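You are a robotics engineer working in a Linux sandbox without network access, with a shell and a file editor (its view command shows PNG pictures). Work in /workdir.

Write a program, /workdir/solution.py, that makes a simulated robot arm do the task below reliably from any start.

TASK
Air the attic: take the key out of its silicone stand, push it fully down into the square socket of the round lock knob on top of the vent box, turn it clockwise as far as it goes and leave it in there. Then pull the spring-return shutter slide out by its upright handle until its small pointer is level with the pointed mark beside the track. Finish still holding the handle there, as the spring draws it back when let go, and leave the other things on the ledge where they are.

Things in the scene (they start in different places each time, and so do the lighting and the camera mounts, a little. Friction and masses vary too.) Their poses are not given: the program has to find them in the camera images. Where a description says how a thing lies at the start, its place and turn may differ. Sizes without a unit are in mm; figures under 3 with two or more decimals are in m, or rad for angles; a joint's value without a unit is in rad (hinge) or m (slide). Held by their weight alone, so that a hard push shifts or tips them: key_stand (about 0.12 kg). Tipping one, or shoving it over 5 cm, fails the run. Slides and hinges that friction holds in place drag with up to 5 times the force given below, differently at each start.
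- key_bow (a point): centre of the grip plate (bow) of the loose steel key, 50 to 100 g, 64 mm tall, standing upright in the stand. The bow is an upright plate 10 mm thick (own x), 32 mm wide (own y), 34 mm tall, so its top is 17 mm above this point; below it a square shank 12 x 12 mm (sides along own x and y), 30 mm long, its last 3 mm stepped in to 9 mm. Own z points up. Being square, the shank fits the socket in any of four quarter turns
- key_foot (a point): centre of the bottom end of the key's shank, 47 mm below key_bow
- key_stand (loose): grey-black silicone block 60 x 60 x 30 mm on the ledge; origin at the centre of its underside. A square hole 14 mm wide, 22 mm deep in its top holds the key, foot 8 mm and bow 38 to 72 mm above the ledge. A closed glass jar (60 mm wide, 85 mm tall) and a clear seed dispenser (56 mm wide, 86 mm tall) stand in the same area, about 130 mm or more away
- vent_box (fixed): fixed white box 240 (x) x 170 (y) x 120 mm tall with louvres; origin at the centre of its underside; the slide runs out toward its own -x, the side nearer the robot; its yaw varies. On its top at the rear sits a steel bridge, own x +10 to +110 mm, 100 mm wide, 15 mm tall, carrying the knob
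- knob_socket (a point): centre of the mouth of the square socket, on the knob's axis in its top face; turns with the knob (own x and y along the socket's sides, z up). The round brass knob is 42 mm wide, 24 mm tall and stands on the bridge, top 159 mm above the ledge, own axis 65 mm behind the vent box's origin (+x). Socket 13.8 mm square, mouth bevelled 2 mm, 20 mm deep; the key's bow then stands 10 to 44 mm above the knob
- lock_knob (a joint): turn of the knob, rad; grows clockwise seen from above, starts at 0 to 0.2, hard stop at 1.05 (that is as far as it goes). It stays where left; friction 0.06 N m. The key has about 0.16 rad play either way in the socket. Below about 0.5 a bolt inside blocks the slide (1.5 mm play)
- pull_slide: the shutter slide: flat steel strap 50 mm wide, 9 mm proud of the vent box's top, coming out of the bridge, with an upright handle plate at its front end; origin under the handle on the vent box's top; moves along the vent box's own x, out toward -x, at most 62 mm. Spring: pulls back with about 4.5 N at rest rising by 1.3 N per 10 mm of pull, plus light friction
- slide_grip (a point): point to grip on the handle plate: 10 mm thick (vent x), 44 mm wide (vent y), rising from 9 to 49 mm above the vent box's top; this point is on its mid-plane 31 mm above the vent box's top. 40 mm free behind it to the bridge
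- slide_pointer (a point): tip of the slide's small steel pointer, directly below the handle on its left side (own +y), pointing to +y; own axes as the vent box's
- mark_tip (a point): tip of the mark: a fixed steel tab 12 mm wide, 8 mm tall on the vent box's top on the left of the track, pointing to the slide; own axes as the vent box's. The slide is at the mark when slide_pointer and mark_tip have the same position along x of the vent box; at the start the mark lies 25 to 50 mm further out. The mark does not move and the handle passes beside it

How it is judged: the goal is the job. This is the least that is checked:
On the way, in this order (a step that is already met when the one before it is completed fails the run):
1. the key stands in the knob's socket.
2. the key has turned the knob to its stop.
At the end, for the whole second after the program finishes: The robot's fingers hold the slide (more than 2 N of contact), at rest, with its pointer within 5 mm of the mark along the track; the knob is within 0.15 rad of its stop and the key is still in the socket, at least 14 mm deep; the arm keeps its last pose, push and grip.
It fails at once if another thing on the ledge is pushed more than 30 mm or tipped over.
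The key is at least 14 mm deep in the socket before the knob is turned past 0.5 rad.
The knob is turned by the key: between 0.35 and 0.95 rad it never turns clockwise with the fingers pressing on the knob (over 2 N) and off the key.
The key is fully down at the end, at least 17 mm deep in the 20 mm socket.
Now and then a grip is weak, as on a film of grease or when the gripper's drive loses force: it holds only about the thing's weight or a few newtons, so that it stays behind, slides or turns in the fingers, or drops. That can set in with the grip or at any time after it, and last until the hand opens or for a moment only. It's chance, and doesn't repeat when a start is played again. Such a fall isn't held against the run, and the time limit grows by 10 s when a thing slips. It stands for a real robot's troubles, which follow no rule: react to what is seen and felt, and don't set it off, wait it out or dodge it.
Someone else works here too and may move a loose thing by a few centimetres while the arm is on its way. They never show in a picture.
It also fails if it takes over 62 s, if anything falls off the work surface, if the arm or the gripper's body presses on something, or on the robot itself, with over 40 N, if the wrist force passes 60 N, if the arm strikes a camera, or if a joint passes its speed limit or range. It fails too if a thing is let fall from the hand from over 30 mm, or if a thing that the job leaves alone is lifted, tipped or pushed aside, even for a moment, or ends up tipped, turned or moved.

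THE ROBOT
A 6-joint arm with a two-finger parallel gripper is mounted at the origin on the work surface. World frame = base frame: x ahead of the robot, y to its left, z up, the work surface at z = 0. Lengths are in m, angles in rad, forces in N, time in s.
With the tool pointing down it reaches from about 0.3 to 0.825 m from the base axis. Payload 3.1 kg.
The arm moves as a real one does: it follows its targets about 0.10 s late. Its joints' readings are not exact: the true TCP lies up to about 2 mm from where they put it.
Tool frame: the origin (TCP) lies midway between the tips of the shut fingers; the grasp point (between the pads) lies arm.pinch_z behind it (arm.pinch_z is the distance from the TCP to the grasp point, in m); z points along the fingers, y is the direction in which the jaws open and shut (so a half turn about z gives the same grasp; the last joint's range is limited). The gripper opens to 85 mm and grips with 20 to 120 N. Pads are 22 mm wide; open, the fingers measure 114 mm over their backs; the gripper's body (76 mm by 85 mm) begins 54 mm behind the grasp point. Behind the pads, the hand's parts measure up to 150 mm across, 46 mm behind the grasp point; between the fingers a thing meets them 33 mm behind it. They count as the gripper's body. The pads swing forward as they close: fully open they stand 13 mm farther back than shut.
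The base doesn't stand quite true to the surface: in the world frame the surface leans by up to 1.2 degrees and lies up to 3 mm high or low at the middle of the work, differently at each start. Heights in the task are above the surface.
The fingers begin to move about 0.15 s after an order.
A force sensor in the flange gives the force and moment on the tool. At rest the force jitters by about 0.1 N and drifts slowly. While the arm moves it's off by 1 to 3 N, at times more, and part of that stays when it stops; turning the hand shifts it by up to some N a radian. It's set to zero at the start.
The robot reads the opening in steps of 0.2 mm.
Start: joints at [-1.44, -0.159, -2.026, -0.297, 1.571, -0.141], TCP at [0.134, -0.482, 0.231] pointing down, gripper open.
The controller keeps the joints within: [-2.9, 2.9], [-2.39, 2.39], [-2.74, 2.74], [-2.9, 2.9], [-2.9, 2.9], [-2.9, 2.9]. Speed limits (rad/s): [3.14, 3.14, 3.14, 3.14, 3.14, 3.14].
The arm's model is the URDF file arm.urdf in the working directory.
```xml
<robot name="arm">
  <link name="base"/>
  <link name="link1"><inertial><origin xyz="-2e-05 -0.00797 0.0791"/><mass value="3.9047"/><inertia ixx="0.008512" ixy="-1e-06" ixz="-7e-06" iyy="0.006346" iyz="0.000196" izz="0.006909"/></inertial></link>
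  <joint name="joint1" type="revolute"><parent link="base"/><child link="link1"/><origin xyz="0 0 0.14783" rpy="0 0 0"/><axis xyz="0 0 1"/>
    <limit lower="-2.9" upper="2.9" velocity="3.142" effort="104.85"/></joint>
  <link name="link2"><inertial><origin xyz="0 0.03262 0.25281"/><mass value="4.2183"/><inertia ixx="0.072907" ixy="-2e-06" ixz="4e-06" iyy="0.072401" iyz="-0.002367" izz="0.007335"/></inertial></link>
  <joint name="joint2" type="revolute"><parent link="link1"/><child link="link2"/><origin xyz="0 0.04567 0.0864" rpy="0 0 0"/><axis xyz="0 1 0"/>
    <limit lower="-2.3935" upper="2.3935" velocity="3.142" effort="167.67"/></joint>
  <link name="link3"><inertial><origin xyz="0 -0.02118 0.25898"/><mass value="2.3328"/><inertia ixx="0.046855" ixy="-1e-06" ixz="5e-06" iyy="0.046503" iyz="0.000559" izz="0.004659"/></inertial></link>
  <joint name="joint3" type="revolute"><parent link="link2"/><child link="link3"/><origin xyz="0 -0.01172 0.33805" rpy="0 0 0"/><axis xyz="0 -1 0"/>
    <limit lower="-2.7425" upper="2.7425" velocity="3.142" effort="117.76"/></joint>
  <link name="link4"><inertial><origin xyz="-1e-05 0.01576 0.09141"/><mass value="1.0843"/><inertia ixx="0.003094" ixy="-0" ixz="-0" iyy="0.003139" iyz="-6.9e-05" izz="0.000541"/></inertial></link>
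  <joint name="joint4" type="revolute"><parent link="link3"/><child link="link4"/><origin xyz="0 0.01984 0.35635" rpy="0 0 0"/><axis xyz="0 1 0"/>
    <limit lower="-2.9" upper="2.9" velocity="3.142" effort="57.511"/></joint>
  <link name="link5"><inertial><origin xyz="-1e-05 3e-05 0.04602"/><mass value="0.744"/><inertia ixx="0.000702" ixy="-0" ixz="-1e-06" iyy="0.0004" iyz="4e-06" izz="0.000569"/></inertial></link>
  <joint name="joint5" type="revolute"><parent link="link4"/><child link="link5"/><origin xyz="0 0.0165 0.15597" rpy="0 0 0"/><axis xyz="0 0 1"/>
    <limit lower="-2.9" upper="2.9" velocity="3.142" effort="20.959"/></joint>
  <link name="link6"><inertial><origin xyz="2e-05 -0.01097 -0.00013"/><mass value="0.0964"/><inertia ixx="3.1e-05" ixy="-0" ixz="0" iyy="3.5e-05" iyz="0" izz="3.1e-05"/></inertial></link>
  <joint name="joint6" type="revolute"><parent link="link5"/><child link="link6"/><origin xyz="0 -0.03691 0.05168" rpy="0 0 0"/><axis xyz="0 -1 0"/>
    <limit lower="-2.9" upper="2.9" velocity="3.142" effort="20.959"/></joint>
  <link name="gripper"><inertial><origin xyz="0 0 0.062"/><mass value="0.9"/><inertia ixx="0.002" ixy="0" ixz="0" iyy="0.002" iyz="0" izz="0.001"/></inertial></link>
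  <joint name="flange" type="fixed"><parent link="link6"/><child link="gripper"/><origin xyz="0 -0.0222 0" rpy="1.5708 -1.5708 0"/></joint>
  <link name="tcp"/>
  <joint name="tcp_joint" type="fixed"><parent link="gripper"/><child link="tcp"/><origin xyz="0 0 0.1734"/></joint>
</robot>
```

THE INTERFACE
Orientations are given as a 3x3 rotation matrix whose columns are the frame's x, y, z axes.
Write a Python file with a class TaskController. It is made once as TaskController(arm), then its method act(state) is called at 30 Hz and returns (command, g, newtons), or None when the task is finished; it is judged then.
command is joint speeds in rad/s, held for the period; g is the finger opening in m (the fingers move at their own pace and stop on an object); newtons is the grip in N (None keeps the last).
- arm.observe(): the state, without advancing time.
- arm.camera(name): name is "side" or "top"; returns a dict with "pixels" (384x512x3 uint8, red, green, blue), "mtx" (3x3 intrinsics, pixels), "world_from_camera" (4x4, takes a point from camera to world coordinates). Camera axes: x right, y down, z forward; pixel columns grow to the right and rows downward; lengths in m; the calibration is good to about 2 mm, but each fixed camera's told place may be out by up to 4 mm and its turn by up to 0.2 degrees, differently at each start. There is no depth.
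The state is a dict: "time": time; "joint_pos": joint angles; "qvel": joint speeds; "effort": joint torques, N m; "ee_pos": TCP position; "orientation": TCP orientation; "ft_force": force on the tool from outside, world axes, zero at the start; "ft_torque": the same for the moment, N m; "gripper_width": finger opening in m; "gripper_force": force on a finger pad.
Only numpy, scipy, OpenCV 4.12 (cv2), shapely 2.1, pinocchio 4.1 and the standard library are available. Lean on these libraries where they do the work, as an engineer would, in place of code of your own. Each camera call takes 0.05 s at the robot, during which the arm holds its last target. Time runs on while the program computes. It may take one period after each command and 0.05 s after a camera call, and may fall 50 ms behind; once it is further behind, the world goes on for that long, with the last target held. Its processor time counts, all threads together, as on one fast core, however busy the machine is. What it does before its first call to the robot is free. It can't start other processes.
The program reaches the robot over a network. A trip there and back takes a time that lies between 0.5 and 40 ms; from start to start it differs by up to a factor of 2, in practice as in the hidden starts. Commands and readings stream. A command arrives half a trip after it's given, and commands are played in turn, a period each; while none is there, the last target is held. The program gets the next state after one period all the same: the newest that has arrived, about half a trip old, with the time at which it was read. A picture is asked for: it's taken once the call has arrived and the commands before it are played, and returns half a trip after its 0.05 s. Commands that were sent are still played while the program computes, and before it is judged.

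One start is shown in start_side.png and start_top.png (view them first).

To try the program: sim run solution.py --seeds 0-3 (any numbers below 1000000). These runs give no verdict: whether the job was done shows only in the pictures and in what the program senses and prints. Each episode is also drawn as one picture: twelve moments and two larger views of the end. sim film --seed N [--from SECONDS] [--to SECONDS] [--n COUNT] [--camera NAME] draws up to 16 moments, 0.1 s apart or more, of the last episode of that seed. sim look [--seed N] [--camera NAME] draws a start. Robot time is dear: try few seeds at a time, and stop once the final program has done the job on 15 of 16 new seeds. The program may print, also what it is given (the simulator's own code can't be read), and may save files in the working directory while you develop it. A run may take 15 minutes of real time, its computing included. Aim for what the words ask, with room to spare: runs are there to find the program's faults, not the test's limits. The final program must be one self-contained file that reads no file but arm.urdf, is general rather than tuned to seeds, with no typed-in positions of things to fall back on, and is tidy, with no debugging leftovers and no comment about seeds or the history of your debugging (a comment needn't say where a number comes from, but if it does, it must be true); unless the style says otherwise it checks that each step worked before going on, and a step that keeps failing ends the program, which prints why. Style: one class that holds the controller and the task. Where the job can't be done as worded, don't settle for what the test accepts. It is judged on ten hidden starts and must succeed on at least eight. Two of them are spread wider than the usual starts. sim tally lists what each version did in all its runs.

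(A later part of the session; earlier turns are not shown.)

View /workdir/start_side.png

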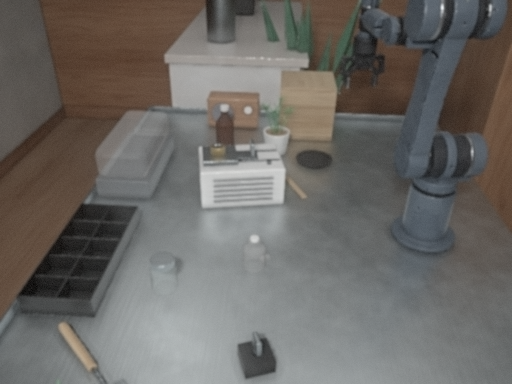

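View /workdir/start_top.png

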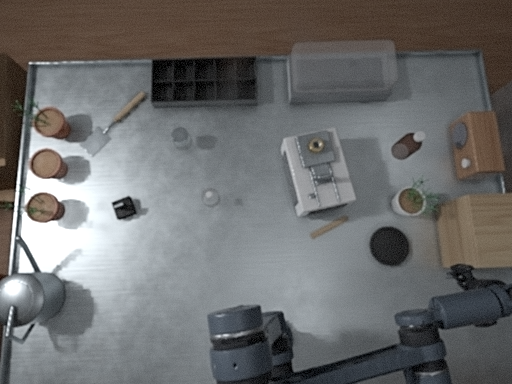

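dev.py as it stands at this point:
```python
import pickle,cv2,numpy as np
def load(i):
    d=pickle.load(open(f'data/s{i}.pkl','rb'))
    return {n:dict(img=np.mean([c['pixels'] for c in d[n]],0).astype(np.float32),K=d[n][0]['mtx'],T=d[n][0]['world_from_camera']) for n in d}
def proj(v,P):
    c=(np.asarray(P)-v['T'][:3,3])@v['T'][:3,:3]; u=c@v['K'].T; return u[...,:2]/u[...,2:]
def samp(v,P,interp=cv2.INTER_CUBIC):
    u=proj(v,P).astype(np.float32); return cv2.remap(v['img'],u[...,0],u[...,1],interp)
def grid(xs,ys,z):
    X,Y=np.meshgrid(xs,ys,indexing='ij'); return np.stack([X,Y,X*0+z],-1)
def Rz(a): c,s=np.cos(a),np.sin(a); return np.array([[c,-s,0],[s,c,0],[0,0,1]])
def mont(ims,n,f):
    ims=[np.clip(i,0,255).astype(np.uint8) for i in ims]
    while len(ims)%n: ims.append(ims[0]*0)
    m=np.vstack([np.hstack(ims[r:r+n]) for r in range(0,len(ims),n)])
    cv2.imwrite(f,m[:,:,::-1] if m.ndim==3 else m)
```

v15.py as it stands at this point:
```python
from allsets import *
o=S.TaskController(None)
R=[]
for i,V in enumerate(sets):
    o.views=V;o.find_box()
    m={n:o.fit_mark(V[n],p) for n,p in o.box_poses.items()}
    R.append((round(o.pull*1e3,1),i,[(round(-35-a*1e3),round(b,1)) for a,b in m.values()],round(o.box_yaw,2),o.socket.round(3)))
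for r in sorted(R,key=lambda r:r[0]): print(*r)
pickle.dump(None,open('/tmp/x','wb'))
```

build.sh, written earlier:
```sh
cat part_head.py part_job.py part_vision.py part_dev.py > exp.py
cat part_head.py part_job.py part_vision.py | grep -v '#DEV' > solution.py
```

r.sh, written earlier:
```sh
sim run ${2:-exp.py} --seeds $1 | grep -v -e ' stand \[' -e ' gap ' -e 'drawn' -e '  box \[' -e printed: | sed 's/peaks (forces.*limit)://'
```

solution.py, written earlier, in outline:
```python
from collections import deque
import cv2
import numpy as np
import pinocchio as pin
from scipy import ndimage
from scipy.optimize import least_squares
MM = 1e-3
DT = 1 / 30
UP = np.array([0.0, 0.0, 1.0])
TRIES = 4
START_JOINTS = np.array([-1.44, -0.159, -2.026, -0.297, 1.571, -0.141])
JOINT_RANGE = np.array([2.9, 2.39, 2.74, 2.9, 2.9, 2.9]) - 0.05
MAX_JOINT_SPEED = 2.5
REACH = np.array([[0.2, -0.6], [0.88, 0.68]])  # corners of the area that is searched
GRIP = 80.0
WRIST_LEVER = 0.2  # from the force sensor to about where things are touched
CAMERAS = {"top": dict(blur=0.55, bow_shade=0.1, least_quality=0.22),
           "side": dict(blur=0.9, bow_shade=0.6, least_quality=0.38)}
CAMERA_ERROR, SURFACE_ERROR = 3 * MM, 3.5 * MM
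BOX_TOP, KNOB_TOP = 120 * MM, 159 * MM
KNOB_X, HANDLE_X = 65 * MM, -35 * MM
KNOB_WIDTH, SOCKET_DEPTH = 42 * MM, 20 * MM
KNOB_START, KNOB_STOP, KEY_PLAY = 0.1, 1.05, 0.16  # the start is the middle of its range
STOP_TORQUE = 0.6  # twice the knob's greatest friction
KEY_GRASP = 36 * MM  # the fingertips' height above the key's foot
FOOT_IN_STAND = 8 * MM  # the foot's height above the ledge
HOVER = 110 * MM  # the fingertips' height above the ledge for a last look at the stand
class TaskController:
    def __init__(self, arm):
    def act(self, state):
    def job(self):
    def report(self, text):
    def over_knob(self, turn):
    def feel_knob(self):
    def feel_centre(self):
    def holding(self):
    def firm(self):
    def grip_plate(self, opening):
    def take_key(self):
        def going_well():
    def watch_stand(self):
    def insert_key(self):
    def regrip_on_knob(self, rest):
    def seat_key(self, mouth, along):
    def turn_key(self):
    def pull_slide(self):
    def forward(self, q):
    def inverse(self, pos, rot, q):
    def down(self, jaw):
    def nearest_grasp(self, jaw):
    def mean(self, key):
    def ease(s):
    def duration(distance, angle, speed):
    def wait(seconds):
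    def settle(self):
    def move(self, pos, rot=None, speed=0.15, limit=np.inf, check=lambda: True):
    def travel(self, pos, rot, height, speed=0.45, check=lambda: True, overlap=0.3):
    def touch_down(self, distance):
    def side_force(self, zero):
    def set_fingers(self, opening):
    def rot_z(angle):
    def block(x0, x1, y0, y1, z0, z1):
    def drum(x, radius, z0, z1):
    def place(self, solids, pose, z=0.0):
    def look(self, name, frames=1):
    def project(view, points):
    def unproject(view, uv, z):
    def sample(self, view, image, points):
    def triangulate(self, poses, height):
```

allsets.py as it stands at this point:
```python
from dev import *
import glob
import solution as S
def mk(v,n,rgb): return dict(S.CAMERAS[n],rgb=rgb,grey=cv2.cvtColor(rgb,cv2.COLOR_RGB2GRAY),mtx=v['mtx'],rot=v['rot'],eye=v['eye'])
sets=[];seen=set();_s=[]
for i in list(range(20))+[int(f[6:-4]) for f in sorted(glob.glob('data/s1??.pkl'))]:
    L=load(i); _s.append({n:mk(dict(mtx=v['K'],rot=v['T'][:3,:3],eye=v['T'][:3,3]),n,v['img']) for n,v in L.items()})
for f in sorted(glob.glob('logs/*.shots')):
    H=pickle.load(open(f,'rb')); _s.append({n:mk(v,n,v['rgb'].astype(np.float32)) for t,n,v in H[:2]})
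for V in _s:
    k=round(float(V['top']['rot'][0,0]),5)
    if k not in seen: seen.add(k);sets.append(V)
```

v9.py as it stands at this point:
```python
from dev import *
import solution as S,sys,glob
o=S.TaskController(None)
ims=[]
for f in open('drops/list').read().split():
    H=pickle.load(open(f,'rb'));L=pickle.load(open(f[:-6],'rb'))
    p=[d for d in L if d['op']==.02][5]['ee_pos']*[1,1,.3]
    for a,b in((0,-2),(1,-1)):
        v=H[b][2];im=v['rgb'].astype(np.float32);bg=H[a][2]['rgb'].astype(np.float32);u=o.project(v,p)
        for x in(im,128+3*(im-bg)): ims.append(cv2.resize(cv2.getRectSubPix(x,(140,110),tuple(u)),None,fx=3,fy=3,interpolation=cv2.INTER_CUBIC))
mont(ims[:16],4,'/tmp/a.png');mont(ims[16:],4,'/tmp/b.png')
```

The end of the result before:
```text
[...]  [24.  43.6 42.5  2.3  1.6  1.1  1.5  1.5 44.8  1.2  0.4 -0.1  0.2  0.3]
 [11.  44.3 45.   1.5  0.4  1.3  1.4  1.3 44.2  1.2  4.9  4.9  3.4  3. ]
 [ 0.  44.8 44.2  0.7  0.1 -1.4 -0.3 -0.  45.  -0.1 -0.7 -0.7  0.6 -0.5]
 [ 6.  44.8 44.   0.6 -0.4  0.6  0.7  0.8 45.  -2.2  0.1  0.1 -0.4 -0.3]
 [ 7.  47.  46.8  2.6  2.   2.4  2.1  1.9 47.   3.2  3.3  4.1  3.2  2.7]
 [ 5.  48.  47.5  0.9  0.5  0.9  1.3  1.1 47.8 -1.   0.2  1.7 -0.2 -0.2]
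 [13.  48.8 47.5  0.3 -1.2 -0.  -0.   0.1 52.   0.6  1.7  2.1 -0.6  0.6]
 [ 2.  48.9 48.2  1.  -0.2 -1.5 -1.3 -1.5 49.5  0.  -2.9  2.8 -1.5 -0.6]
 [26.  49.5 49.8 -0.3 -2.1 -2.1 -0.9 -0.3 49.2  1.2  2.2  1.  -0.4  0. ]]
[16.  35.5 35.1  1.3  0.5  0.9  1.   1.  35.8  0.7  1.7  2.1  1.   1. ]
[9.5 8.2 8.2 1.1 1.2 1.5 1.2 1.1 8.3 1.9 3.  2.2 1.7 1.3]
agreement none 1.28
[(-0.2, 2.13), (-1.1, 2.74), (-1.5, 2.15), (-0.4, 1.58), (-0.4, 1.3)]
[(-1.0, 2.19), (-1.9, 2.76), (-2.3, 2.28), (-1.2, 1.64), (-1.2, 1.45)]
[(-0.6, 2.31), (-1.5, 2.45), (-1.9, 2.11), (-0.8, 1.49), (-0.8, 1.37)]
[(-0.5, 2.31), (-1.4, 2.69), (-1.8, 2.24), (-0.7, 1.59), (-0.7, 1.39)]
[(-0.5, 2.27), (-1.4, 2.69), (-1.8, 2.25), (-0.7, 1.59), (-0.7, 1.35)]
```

```bash
cd /workdir && sed -n 160,200p part_vision.py; cat > v21.py <<'E'
from dev import *
import solution as S,sys,glob
o=S.TaskController(None);b=o.block
ims=[]
for f in sorted(glob.glob('logs/*.shots')):
    H=pickle.load(open(f,'rb'));L=pickle.load(open(f[:-6],'rb'))
    if H[-1][1]!='side' or H[-1][0]<28 or not any('pull_slide' in l['stack'] for l in L): continue
    V={n:dict(v,rgb=v['rgb'].astype(np.float32)) for t,n,v in H[:2]}
    for v in V.values(): v['grey']=cv2.cvtColor(v['rgb'],cv2.COLOR_RGB2GRAY)
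    o.views=V;o.find_box()
    p=o.box_poses['side'];v0=V['side'];v1=dict(v0,rgb=H[-1][2]['rgb'].astype(np.float32));v1['grey']=cv2.cvtColor(v1['rgb'],cv2.COLOR_RGB2GRAY)
    out=-o.rot_z(o.box_yaw)[:,0]
    g=[l for l in L if 'pull_slide/grip_plate' in l['stack']][0]
    arm=(L[-1]['ee_pos']-g['ee_pos'])@out*1e3+2
    rows=[]
    for v,x0 in ((v0,0),(v1,arm)):
        X,Y=np.meshgrid(np.arange(.03,-.13,-.00025),np.arange(-.03,.075,.0005))
        G=np.stack([X,Y,X*0+.128],-1)
        uv=o.project(v,o.place_box([G],p)[0]).astype(np.float32)
        im=cv2.remap(v['rgb'],uv,None,cv2.INTER_CUBIC).clip(0,255).astype(np.uint8)
        im[::4,int((30+50+x0)*4)]=(0,0,255);im[::4,int((30+35+x0)*4)]=(0,255,0)
        rows.append(im)
    print(f,round(o.pull*1e3,1),round(arm,1))
    ims.append(np.vstack(rows))
mont(ims[-6:],2,'/tmp/a.png')
E
python v21.py
```

View /tmp/a.png

```text
        return self.peaks(score, points, 1)[0]

    def place_box(self, solids, pose):
        """Solids in the vent box's frame, placed by pose = (knob x, knob y, yaw)."""
        return self.place([s - [KNOB_X, 0, 0] for s in solids], pose)

    def fit_box(self, view, pose):
        for tile, steps in ((0, 4), (12, 8)):
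            solids = self.place_box(self.box_shape, pose)
            window = self.window(view, np.vstack([solids[0][1], solids[-1][1]]), 4, tile)
            pose, _ = self.refine(view, lambda p: self.place_box(self.box_shape, p), pose,
                                  [5 * MM, 5 * MM, 0.05], window, steps)
        return pose

    def fit_mark(self, view, pose):
        """The mark's x in the box's frame, and how far to trust it."""
        window = self.window(view, self.place_box([self.block(-108, -42, 40, 62, 120, 120)], pose), 1)
        rail = self.block(-113, 10, 26, 35, 120, 124)
        xs = np.arange(-98.0, -47.0)
        cost = [self.misfit(view, self.place_box([rail, self.block(x - 6, x + 6, 36, 52, 120, 128)], pose),
                            window).var() for x in xs]
        best = np.argmin(cost)
        return xs[best] * MM, np.sqrt(np.median(cost) / cost[best]) - 1

    def find_box(self):
        """Sets the socket's place, the box's yaw and the pull that brings the slide to the mark."""
        top = self.views["top"]
        x, y, _ = self.spot_knob(top)
        px, grey = self.window(top, self.drum(0, 150, 120, 135) + [x - KNOB_X, y, 0], 1)
        sparse = px[..., ::5], grey[..., ::5]
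        yaw = min(np.arange(-1.35, 1.4, 0.15), key=lambda a: np.abs(
            self.misfit(top, self.place_box(self.box_shape, (x, y, a)), sparse)).sum())
        poses = self.box_poses = {"top": self.fit_box(top, np.array([x, y, yaw]))}
        self.box_yaw = poses["top"][2]
        side = self.fit_box(self.views["side"], poses["top"])
        if np.all(np.abs(side - poses["top"]) < [20 * MM, 35 * MM, 0.08]):
            poses["side"] = side
            self.box_yaw += 0.3 * (side[2] - self.box_yaw)
        self.socket = self.triangulate(poses, BOX_TOP) + KNOB_TOP * UP
        marks, trust = np.transpose([self.fit_mark(self.views[name], p) for name, p in poses.items()])
        if trust.max() < 0.15:
logs/1799215597323787826.pkl.shots 26.8 25.6
logs/1799215597340824045.pkl.shots 32.6 32.1
logs/1799215894169155539.pkl.shots 26.8 27.6
logs/1799215894169239858.pkl.shots 44.8 46.3
logs/1799215894186550887.pkl.shots 47.2 49.0
logs/1799215894461626557.pkl.shots 32.6 34.1
logs/1799215933154355755.pkl.shots 32.3 32.9
logs/1799215945912093610.pkl.shots 48.9 50.0
logs/1799216149919741432.pkl.shots 44.5 44.5
logs/1799216149920820023.pkl.shots 21.4 20.8
logs/1799216150002618495.pkl.shots 47.0 46.3
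logs/1799216150018785104.pkl.shots 48.9 48.0
logs/1799216188259102118.pkl.shots 32.0 31.2
logs/1799216190711703560.pkl.shots 34.2 33.5
Traceback (most recent call last):
  File "/workdir/v21.py", line 13, in <module>
    g=[l for l in L if 'pull_slide/grip_plate' in l['stack']][0]
      ~~~~~~~~~~~~~~~~~~~~~~~~~~~~~~~~~~~~~~~~~~~~~~~~~~~~~~~^^^
IndexError: list index out of range
```

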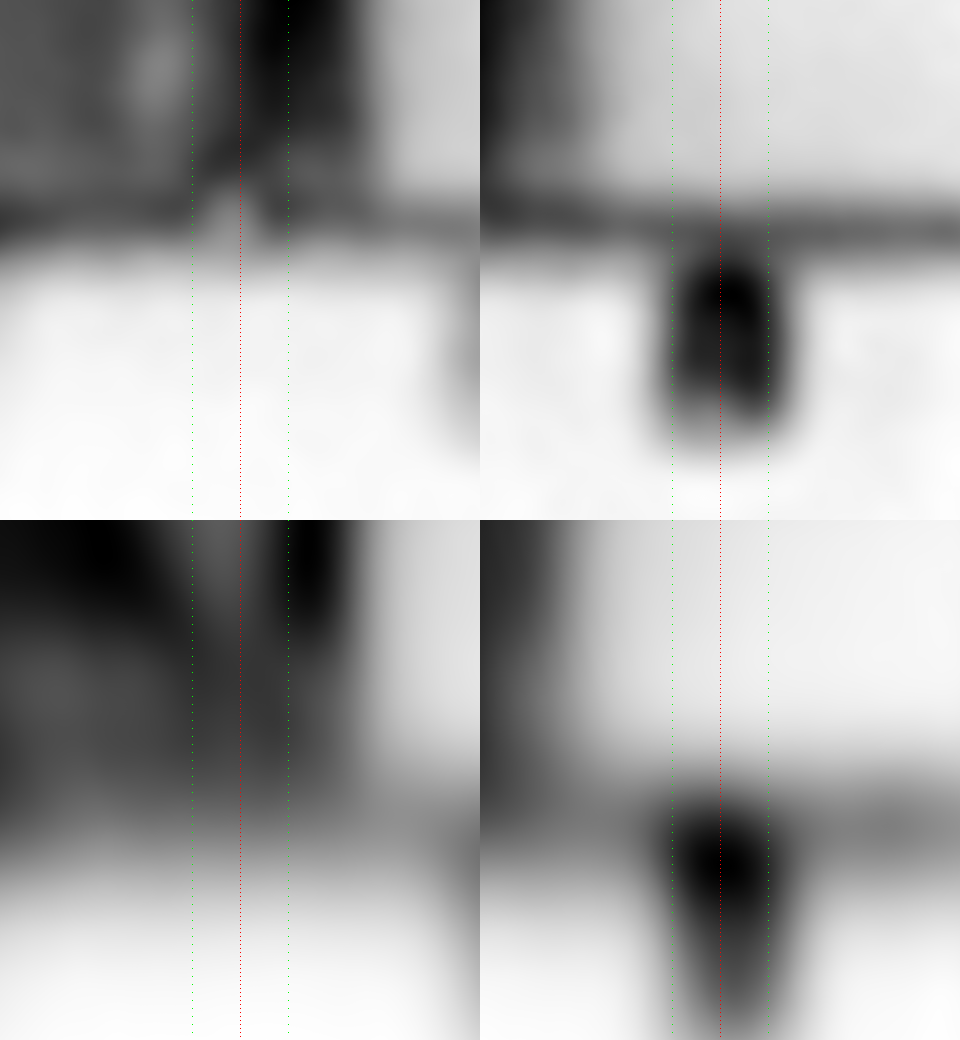

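```bash
cd /workdir && sed -i "s/not any('pull_slide' in l\['stack'\] for l in L)/not any('pull_slide\/grip_plate' in l['stack'] for l in L)/; s/ims\[-6:\]/ims[8:14]/" v21.py && python v21.py | tail -3
```

View /tmp/a.png

```text
logs/1799216150018785104.pkl.shots 48.9 48.0
logs/1799216188259102118.pkl.shots 32.0 31.2
logs/1799216190711703560.pkl.shots 34.2 33.5
```

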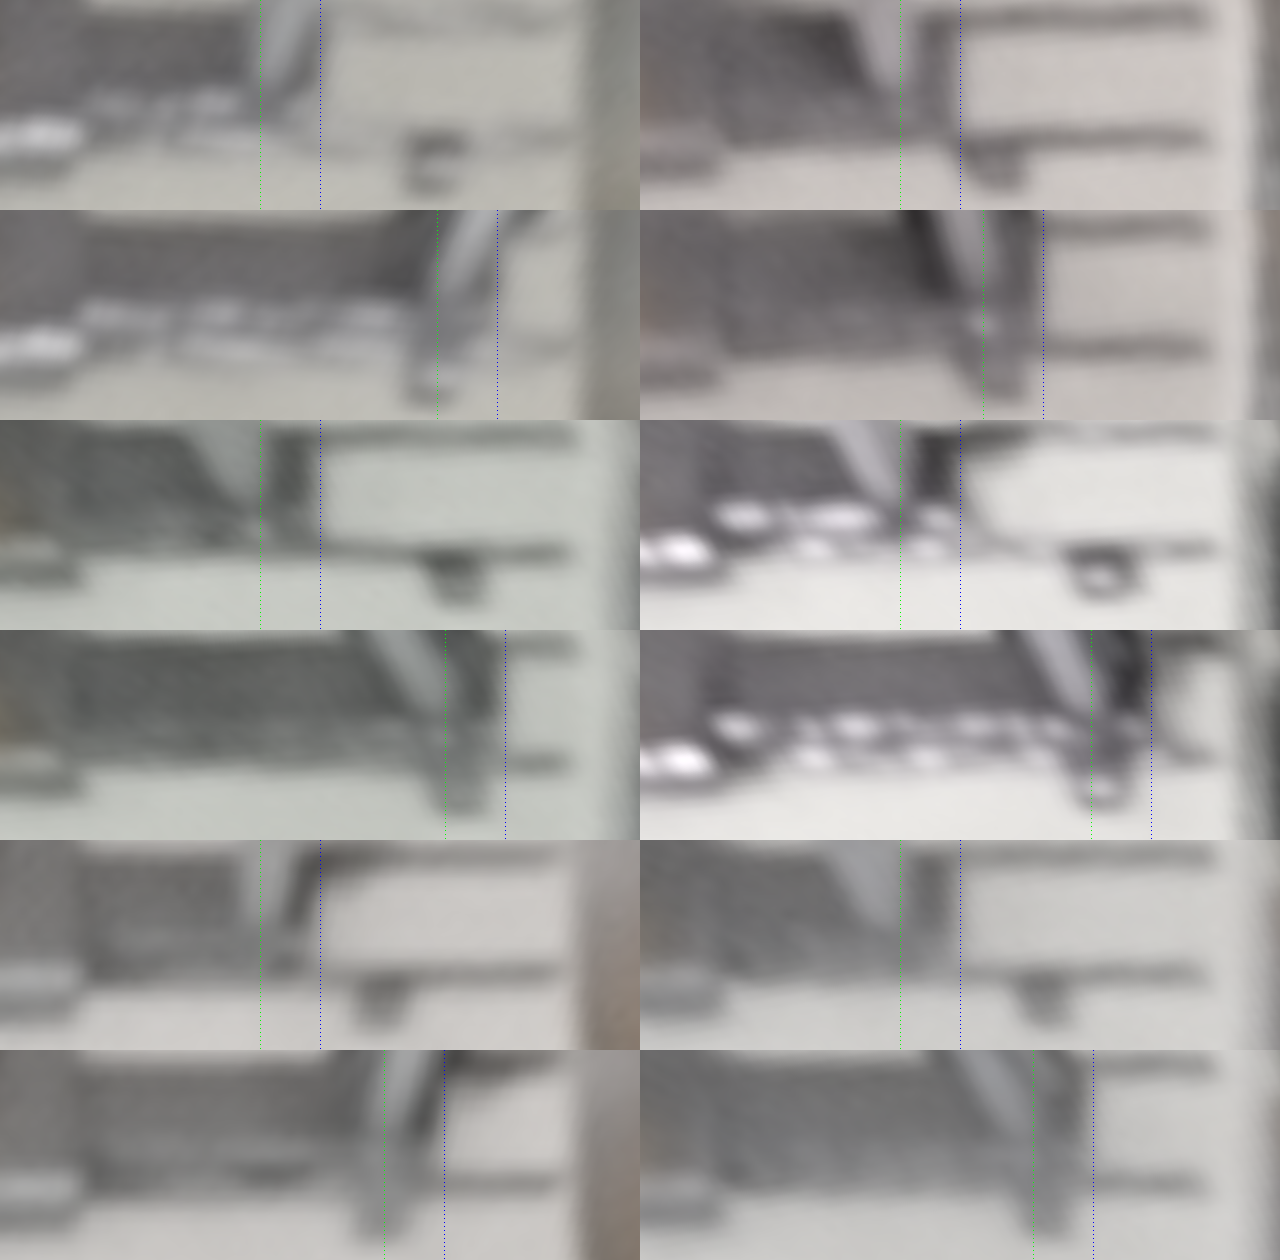

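```bash
cd /workdir && python - <<'E'
s=open('part_vision.py').read()
old=s[s.index('    def fit_mark(self'):s.index('    def find_box(self')]
new='''    def fit_mark(self, view, pose):
        """The mark's x in the box's frame, and how far to trust it."""
        def slid(x):
            return pose + x * self.rot_z(pose[2])[:, 0]

        # Lighting shifts the housing's outline, so measure from the knob, bridge and handle.
        fittings = self.place_box([self.block(-40, 100, -50, 50, 120, 135), self.drum(65, 21, 135, 159)], pose)
        window = self.window(view, np.hstack(fittings), 1, 8)
        shift, _ = self.refine(view, lambda x: self.place_box(self.box_shape, slid(x)), np.zeros(1),
                               3 * MM, window, 8)
        pose = slid(shift.clip(-4 * MM, 4 * MM))
        window = self.window(view, self.place_box([self.block(-108, -42, 40, 62, 120, 120)], pose), 1)
        rail = self.block(-113, 10, 26, 35, 120, 124)
        xs = np.arange(-98.0, -47.0, 0.5)
        cost = [self.misfit(view, self.place_box([rail, self.block(x - 6, x + 6, 36, 52, 120, 128)], pose),
                            window).var() for x in xs]
        best = np.argmin(cost)
        return xs[best] * MM, np.sqrt(np.median(cost) / cost[best]) - 1

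'''
open('part_vision.py','w').write(s.replace(old,new))
E
sh build.sh; awk 'length>110' solution.py; python v15.py | sed 's/np.float64//g'
```

```text
        fittings = self.place_box([self.block(-40, 100, -50, 50, 120, 135), self.drum(65, 21, 135, 159)], pose)
22.7 8 [(22, (0.6)), (23, (1.1))] -0.06 [ 0.578 -0.07   0.16 ]
23.9 20 [(24, (0.9)), (24, (2.6))] -0.27 [ 0.569 -0.116  0.156]
26.5 28 [(26, (1.1)), (27, (2.2))] -0.1 [ 0.538 -0.126  0.158]
27.6 19 [(26, (0.5)), (28, (1.2))] -0.27 [ 0.587 -0.168  0.158]
28.2 27 [(28, (1.0)), (28, (1.2))] 0.14 [ 0.629 -0.137  0.157]
28.8 32 [(27, (0.3)), (30, (0.8))] -0.16 [ 0.623 -0.242  0.164]
29.0 1 [(29, (1.0)), (29, (4.2))] -0.29 [ 0.578 -0.086  0.158]
29.9 25 [(30, (0.5)), (30, (1.6))] 0.24 [ 0.624 -0.117  0.16 ]
30.1 17 [(29, (0.8)), (32, (0.7))] -0.27 [ 0.611 -0.077  0.161]
30.5 21 [(30, (1.2)), (30, (1.3))] -0.14 [ 0.557 -0.067  0.161]
32.2 31 [(32, (1.8)), (32, (1.5))] -0.1 [ 0.56  -0.144  0.161]
32.7 9 [(33, (1.1)), (32, (2.0))] 0.17 [ 0.595 -0.087  0.156]
33.3 30 [(33, (0.5)), (34, (0.7))] -0.02 [ 0.544 -0.207  0.162]
33.6 4 [(34, (1.2)), (34, (3.0))] -0.24 [ 0.63  -0.174  0.157]
33.9 29 [(35, (1.5)), (34, (3.8))] -0.14 [ 0.607 -0.193  0.157]
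34.3 14 [(35, (1.2)), (34, (1.2))] 0.23 [ 0.543 -0.19   0.161]
34.5 15 [(36, (0.6)), (34, (1.2))] -0.27 [ 0.603 -0.006  0.157]
34.6 23 [(34, (1.2)), (35, (3.6))] -0.23 [ 0.602 -0.144  0.16 ]
34.9 3 [(34, (1.4)), (35, (3.4))] -0.24 [ 0.672 -0.179  0.156]
35.7 12 [(34, (0.8)), (37, (0.8))] 0.06 [ 0.602 -0.139  0.161]
36.1 10 [(37, (1.0)), (36, (4.3))] -0.21 [ 0.607 -0.095  0.156]
37.4 22 [(38, (1.2)), (37, (1.6))] 0.1 [ 0.673 -0.055  0.157]
42.7 18 [(40, (1.5)), (44, (4.5))] -0.27 [ 0.628 -0.072  0.161]
44.6 24 [(44, (0.8)), (45, (1.4))] 0.2 [ 0.614 -0.195  0.161]
44.7 16 [(44, (2.0)), (45, (5.4))] -0.08 [ 0.649 -0.095  0.161]
44.9 0 [(44, (0.9)), (45, (2.8))] 0.27 [ 0.559 -0.132  0.159]
45.0 6 [(45, (0.4)), (45, (1.2))] 0.23 [ 0.601 -0.091  0.158]
46.7 11 [(46, (1.1)), (47, (2.5))] -0.28 [ 0.654 -0.247  0.159]
47.9 2 [(47, (1.3)), (49, (1.0))] -0.13 [0.628 0.018 0.157]
48.3 5 [(48, (1.7)), (48, (0.4))] 0.05 [ 0.654 -0.212  0.16 ]
48.8 13 [(48, (0.5)), (52, (0.2))] -0.14 [ 0.643 -0.197  0.158]
48.9 7 [(48, (0.9)), (49, (3.3))] -0.15 [ 0.62  -0.064  0.157]
49.0 26 [(50, (1.3)), (48, (1.4))] -0.06 [ 0.573 -0.105  0.159]
```

```bash
cd /workdir && python - <<'E'
s=open('part_vision.py').read()
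s=s.replace('''        fittings = self.place_box([self.block(-40, 100, -50, 50, 120, 135), self.drum(65, 21, 135, 159)], pose)
        window = self.window(view, np.hstack(fittings), 1, 8)
''','''        fittings = [self.block(-40, 100, -50, 50, 120, 135), self.drum(65, 21, 135, 159)]
        window = self.window(view, np.hstack(self.place_box(fittings, pose)), 1, 8)
''')
open('part_vision.py','w').write(s)
E
sh build.sh; awk 'length>110' solution.py; sh r.sh 104-107 solution.py; ls -t pics | head -4
```

```text
seed 104: ran (31.98 s, 0.57 s of it while the program computed)
   {'wrist_N': 17.82, 'joint_speed': 0.74}
     11.0 s  knob felt [ 5.  -5.  -5.3] mm from where it was seen
     21.6 s  key seated 20.1 mm below its first touch
     25.3 s  hand turned to 1.40 rad against 0.62 N m: the knob is at its stop
     30.7 s  slide held at the mark, 34.8 mm out, at 11 N
seed 105: ran (32.17 s, 0.59 s of it while the program computed)
   {'wrist_N': 16.88, 'joint_speed': 0.74}
     10.8 s  knob felt [ 1.1 -8.3 -2.7] mm from where it was seen
     21.6 s  key seated 20.1 mm below its first touch
     25.5 s  hand turned to 1.39 rad against 0.64 N m: the knob is at its stop
     30.9 s  slide held at the mark, 27.7 mm out, at 9 N
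seed 106: ran (32.17 s, 0.79 s of it while the program computed)
   {'wrist_N': 19.56, 'joint_speed': 0.74}
     11.7 s  knob felt [-0.3 -0.3  0.8] mm from where it was seen
     21.9 s  key seated 17.8 mm below its first touch
     25.6 s  hand turned to 1.44 rad against 0.69 N m: the knob is at its stop
     30.9 s  slide held at the mark, 30.7 mm out, at 9 N
seed 107: ran (32.77 s, 0.96 s of it while the program computed)
   {'wrist_N': 16.42, 'joint_speed': 0.74}
     11.5 s  knob felt [0.1 0.7 0.7] mm from where it was seen
     22.4 s  key seated 19.9 mm below its first touch
     26.0 s  hand turned to 1.41 rad against 0.61 N m: the knob is at its stop
     31.5 s  slide held at the mark, 37.5 mm out, at 10 N
4 run
film_64_107.png
film_64_106.png
film_64_105.png
film_64_104.png
```

```bash
cd /workdir && sh r.sh 108-111 solution.py; sim film --seed 106 --from 32 --n 1 --camera side
```

```text
seed 108: ran (33.65 s, 0.54 s of it while the program computed)
   {'wrist_N': 17.27, 'joint_speed': 0.74}
     11.1 s  knob felt [-0.1  0.2  1.2] mm from where it was seen
     22.7 s  key seated 19.9 mm below its first touch
     26.7 s  hand turned to 1.40 rad against 0.68 N m: the knob is at its stop
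     32.4 s  slide held at the mark, 44.6 mm out, at 11 N
seed 109: ran (31.19 s, 0.45 s of it while the program computed)
   {'wrist_N': 15.19, 'joint_speed': 0.74}
     10.4 s  knob felt [1.7 4.4 5.2] mm from where it was seen
     20.6 s  key seated 19.8 mm below its first touch
     24.2 s  hand turned to 1.39 rad against 0.60 N m: the knob is at its stop
     29.9 s  slide held at the mark, 49.2 mm out, at 12 N
seed 110: ran (32.0 s, 0.86 s of it while the program computed)
   {'wrist_N': 15.06, 'joint_speed': 0.74}
     11.2 s  knob felt [ 4.2 -1.8 -0.6] mm from where it was seen
     21.2 s  key seated 19.7 mm below its first touch
     25.1 s  hand turned to 1.45 rad against 0.60 N m: the knob is at its stop
     30.7 s  slide held at the mark, 43.5 mm out, at 11 N
seed 111: ran (33.1 s, 0.76 s of it while the program computed)
   {'wrist_N': 15.46, 'joint_speed': 0.74}
     10.6 s  knob felt [-1.1  5.6  2.4] mm from where it was seen
     22.4 s  key seated 20.1 mm below its first touch
     26.1 s  hand turned to 1.41 rad against 0.63 N m: the knob is at its stop
     31.8 s  slide held at the mark, 31.6 mm out, at 10 N
4 run
picture: /workdir/pics/part_1_106.png
```

View /workdir/pics/part_1_106.png

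```bash
cd /workdir && sh r.sh 112-115 solution.py
```

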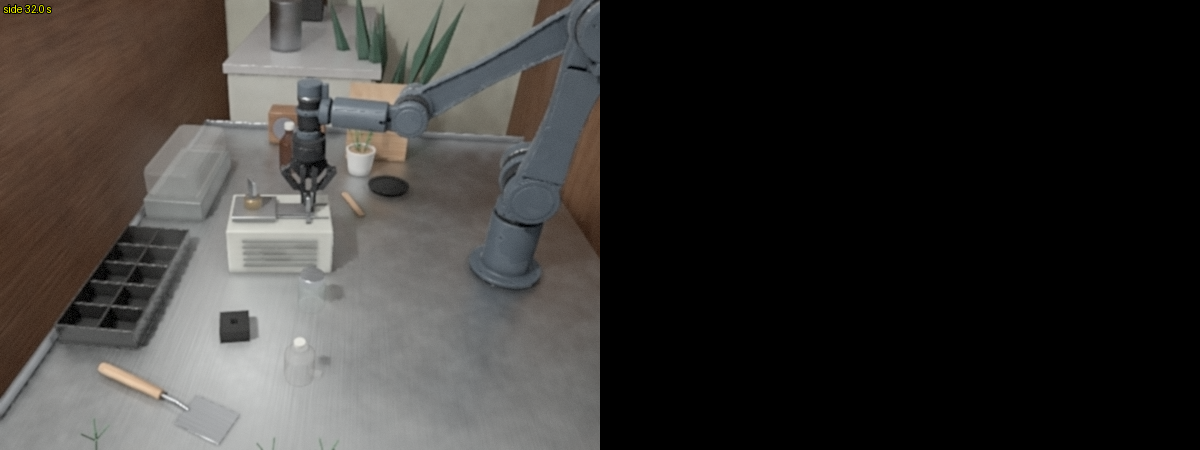

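```text
seed 112: ran (35.62 s, 0.57 s of it while the program computed)
   {'wrist_N': 16.52, 'joint_speed': 0.74}
     11.0 s  knob felt [ 3.7 -6.1 -4.6] mm from where it was seen
     15.8 s  the grip went weak: gripping again
     23.2 s  key seated 19.9 mm below its first touch
     26.5 s  hand turned to 1.00 rad against 0.32 N m: not at the stop yet
     28.9 s  hand turned to 1.45 rad against 0.63 N m: the knob is at its stop
     34.3 s  slide held at the mark, 36.4 mm out, at 10 N
seed 113: ran (33.57 s, 0.53 s of it while the program computed)
   {'wrist_N': 22.63, 'joint_speed': 0.74}
     11.3 s  knob felt [-0.2 -2.6 -2.7] mm from where it was seen
     22.7 s  key seated 20.1 mm below its first touch
     26.6 s  hand turned to 1.33 rad against 0.63 N m: the knob is at its stop
     32.3 s  slide held at the mark, 46.2 mm out, at 11 N
seed 114: ran (33.13 s, 0.79 s of it while the program computed)
   {'wrist_N': 15.51, 'joint_speed': 0.74}
     11.4 s  knob felt [ 1.8  0.7 -1.3] mm from where it was seen
     22.7 s  key seated 19.8 mm below its first touch
     26.3 s  hand turned to 1.39 rad against 0.60 N m: the knob is at its stop
     31.8 s  slide held at the mark, 41.5 mm out, at 11 N
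seed 115: ran (34.93 s, 0.56 s of it while the program computed)
   {'wrist_N': 15.7, 'joint_speed': 0.74}
     11.4 s  knob felt [ 0.5 -4.  -3.1] mm from where it was seen
     23.8 s  key seated 20.1 mm below its first touch
     27.7 s  hand turned to 1.41 rad against 0.68 N m: the knob is at its stop
     33.6 s  slide held at the mark, 50.3 mm out, at 12 N
4 run
```

```bash
cd /workdir && sh r.sh 116-119 solution.py; cat > v22.py <<'E'
import cv2,glob,numpy as np,sys
ims=[]
for s in range(int(sys.argv[1]),int(sys.argv[2])+1):
    f=sorted(glob.glob(f'pics/film_*_{s}.png'),key=lambda f:int(f.split('_')[1]))[-1]
    im=cv2.imread(f)[675:,600:]
    # locate the brass knob near the white box
    b,g,r=cv2.split(cv2.GaussianBlur(im.astype(np.float32),(0,0),1.5))
    grey=(r+g+b)/3
    below=np.roll(cv2.blur(np.minimum(np.minimum(r,g),b),(30,14)),(-42,-12),(0,1))
    sc=(np.minimum(r,1.15*g)-b-0.8*cv2.blur(np.minimum(r,1.15*g)-b,(35,35))).clip(0)*below**3
    sc[:150]=0;sc[270:]=0;sc[:,:170]=0;sc[:,330:]=0
    y,x=np.unravel_index(sc.argmax(),sc.shape)
    c=cv2.resize(im[y-32:y+42,x-28:x+92],None,fx=5,fy=5,interpolation=cv2.INTER_CUBIC)
    cv2.putText(c,str(s),(5,25),0,.8,(0,255,255),2);ims.append(c)
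cv2.imwrite(sys.argv[3],np.vstack([np.hstack(ims[i:i+2]) for i in range(0,len(ims),2)]))
E
python v22.py 104 111 /tmp/a.png; python v22.py 112 119 /tmp/b.png; sim tally | tail -4
```

View /tmp/a.png

View /tmp/b.png

```text
seed 116: ran (35.14 s, 0.53 s of it while the program computed)
   {'wrist_N': 15.52, 'joint_speed': 0.74}
     10.7 s  knob felt [ 2.7 -4.9  1. ] mm from where it was seen
     21.5 s  key seated 19.9 mm below its first touch
     23.5 s  hand turned to 0.20 rad against 0.00 N m: not at the stop yet
     25.0 s  hand turned to 0.20 rad against 0.00 N m: not at the stop yet
     28.3 s  hand turned to 1.39 rad against 0.65 N m: the knob is at its stop
     33.8 s  slide held at the mark, 43.2 mm out, at 11 N
seed 117: ran (32.22 s, 0.75 s of it while the program computed)
   {'wrist_N': 15.81, 'joint_speed': 0.74}
     10.9 s  knob felt [ 3.2 -7.7 -0.5] mm from where it was seen
     22.0 s  key seated 20.0 mm below its first touch
     25.5 s  hand turned to 1.41 rad against 0.63 N m: the knob is at its stop
     30.9 s  slide held at the mark, 37.0 mm out, at 11 N
seed 118: ran (33.53 s, 0.69 s of it while the program computed)
   {'wrist_N': 17.62, 'joint_speed': 0.74}
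     11.0 s  knob felt [ 2.2 -4.4 -2.6] mm from where it was seen
     23.1 s  key seated 20.0 mm below its first touch
     26.8 s  hand turned to 1.41 rad against 0.71 N m: the knob is at its stop
     32.2 s  slide held at the mark, 36.1 mm out, at 10 N
seed 119: ran (39.95 s, 0.59 s of it while the program computed)
   {'wrist_N': 16.39, 'joint_speed': 0.74}
     10.5 s  knob felt [ 1.9 -8.2  1. ] mm from where it was seen
     21.4 s  the grip is weak: standing the key on the knob to grip it again
     29.7 s  key seated 20.1 mm below its first touch
     33.4 s  hand turned to 1.41 rad against 0.61 N m: the knob is at its stop
     38.6 s  slide held at the mark, 30.3 mm out, at 10 N
4 run
version 10, inj.py: 4 runs, on seeds 30-33; peak wrist force 24 N, highest fall 0 mm, largest shift of a thing to be left alone 4 mm
version 11, inj.py: 3 runs, on seeds 31-33; peak wrist force 19 N, highest fall 0 mm, largest shift of a thing to be left alone 4 mm
version 12, solution.py: 4 runs, on seeds 100-103; peak wrist force 19 N, highest fall 0 mm, largest shift of a thing to be left alone 5 mm
version 13, solution.py as it stands: 16 runs, on seeds 104-119; peak wrist force 23 N, highest fall 0 mm, largest shift of a thing to be left alone 4 mm
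```

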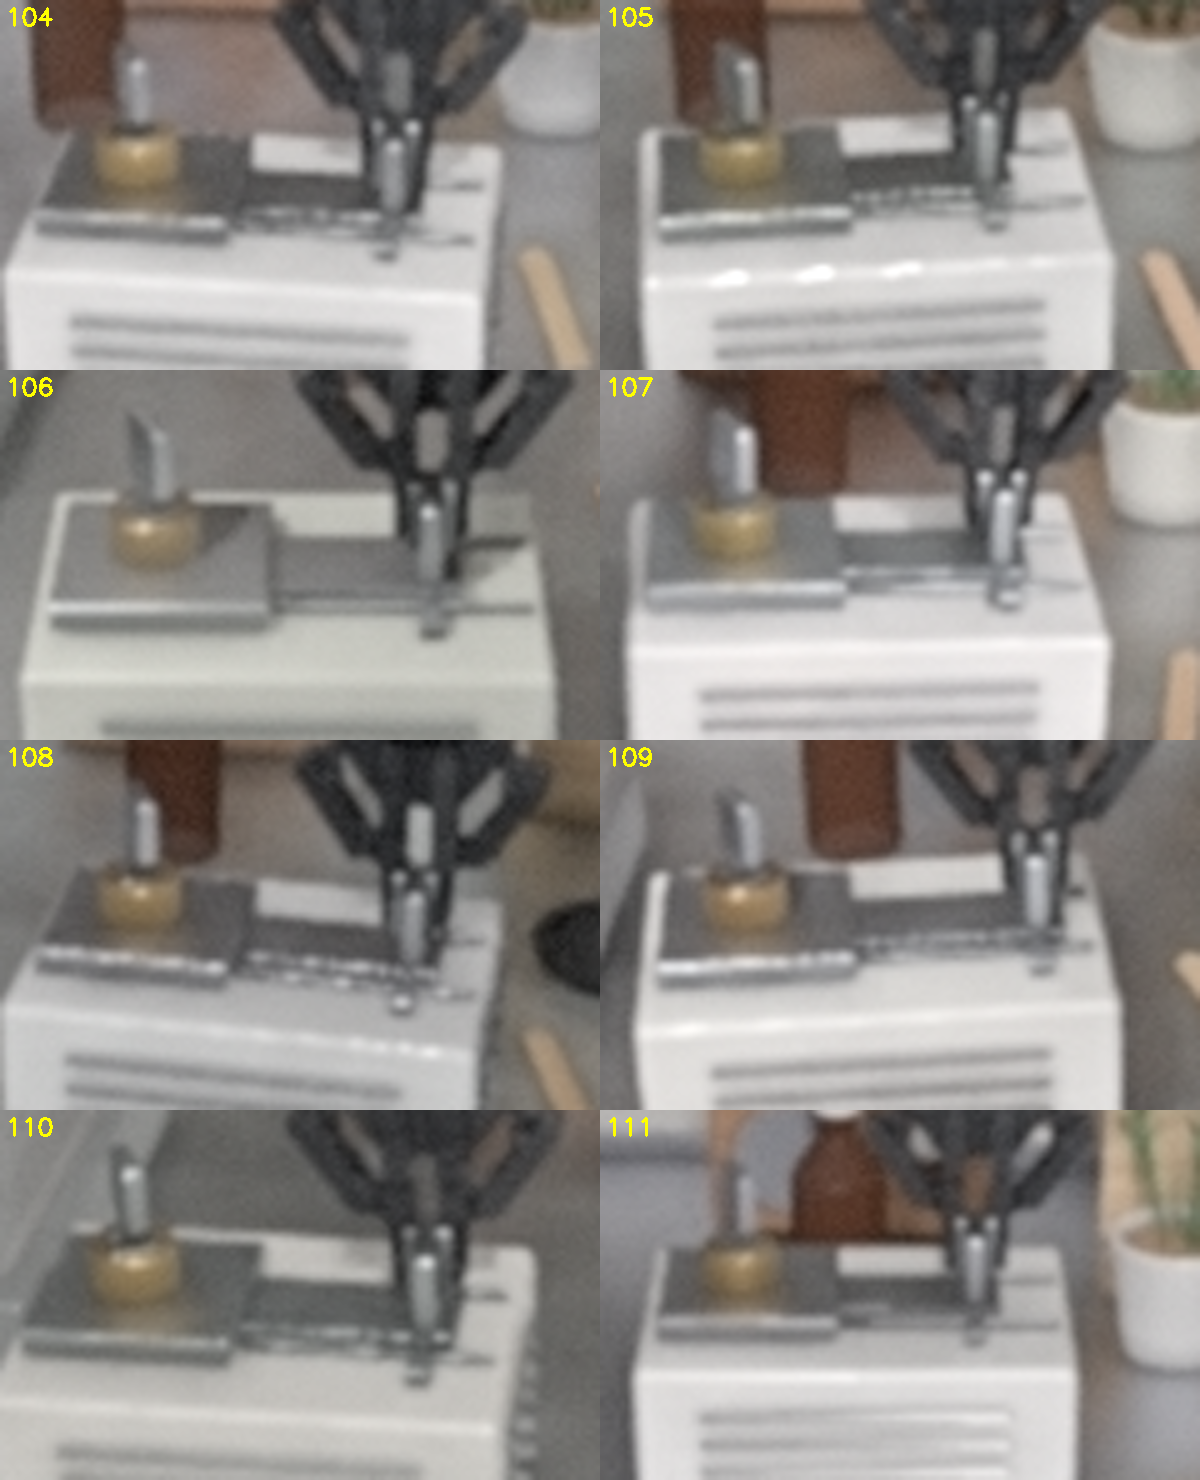

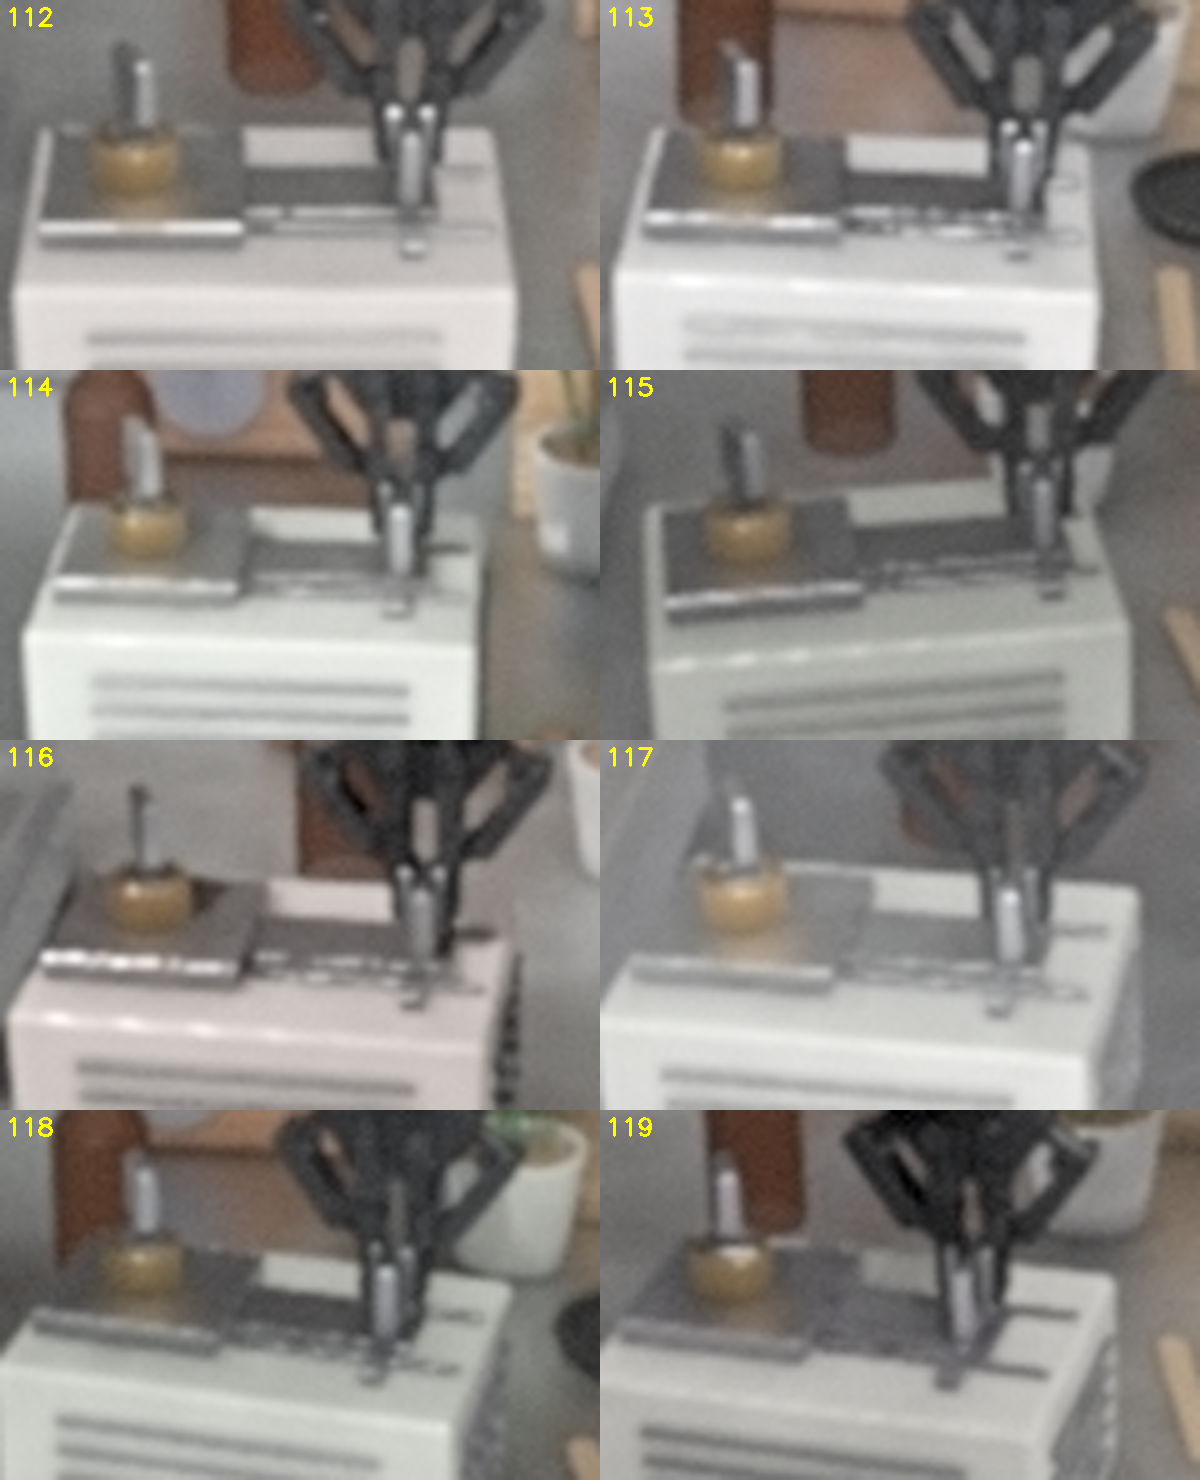

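```bash
cd /workdir && grep -n -i "DEV\b\|seed\|dev_\|pickle\|open(" solution.py; python -m pyflakes solution.py 2>&1 | head; grep -c "^class " solution.py; wc -l solution.py; sim tally | tail -1
```

```text
1
758 solution.py
version 13, solution.py as it stands: 16 runs, on seeds 104-119; peak wrist force 23 N, highest fall 0 mm, largest shift of a thing to be left alone 4 mm
```

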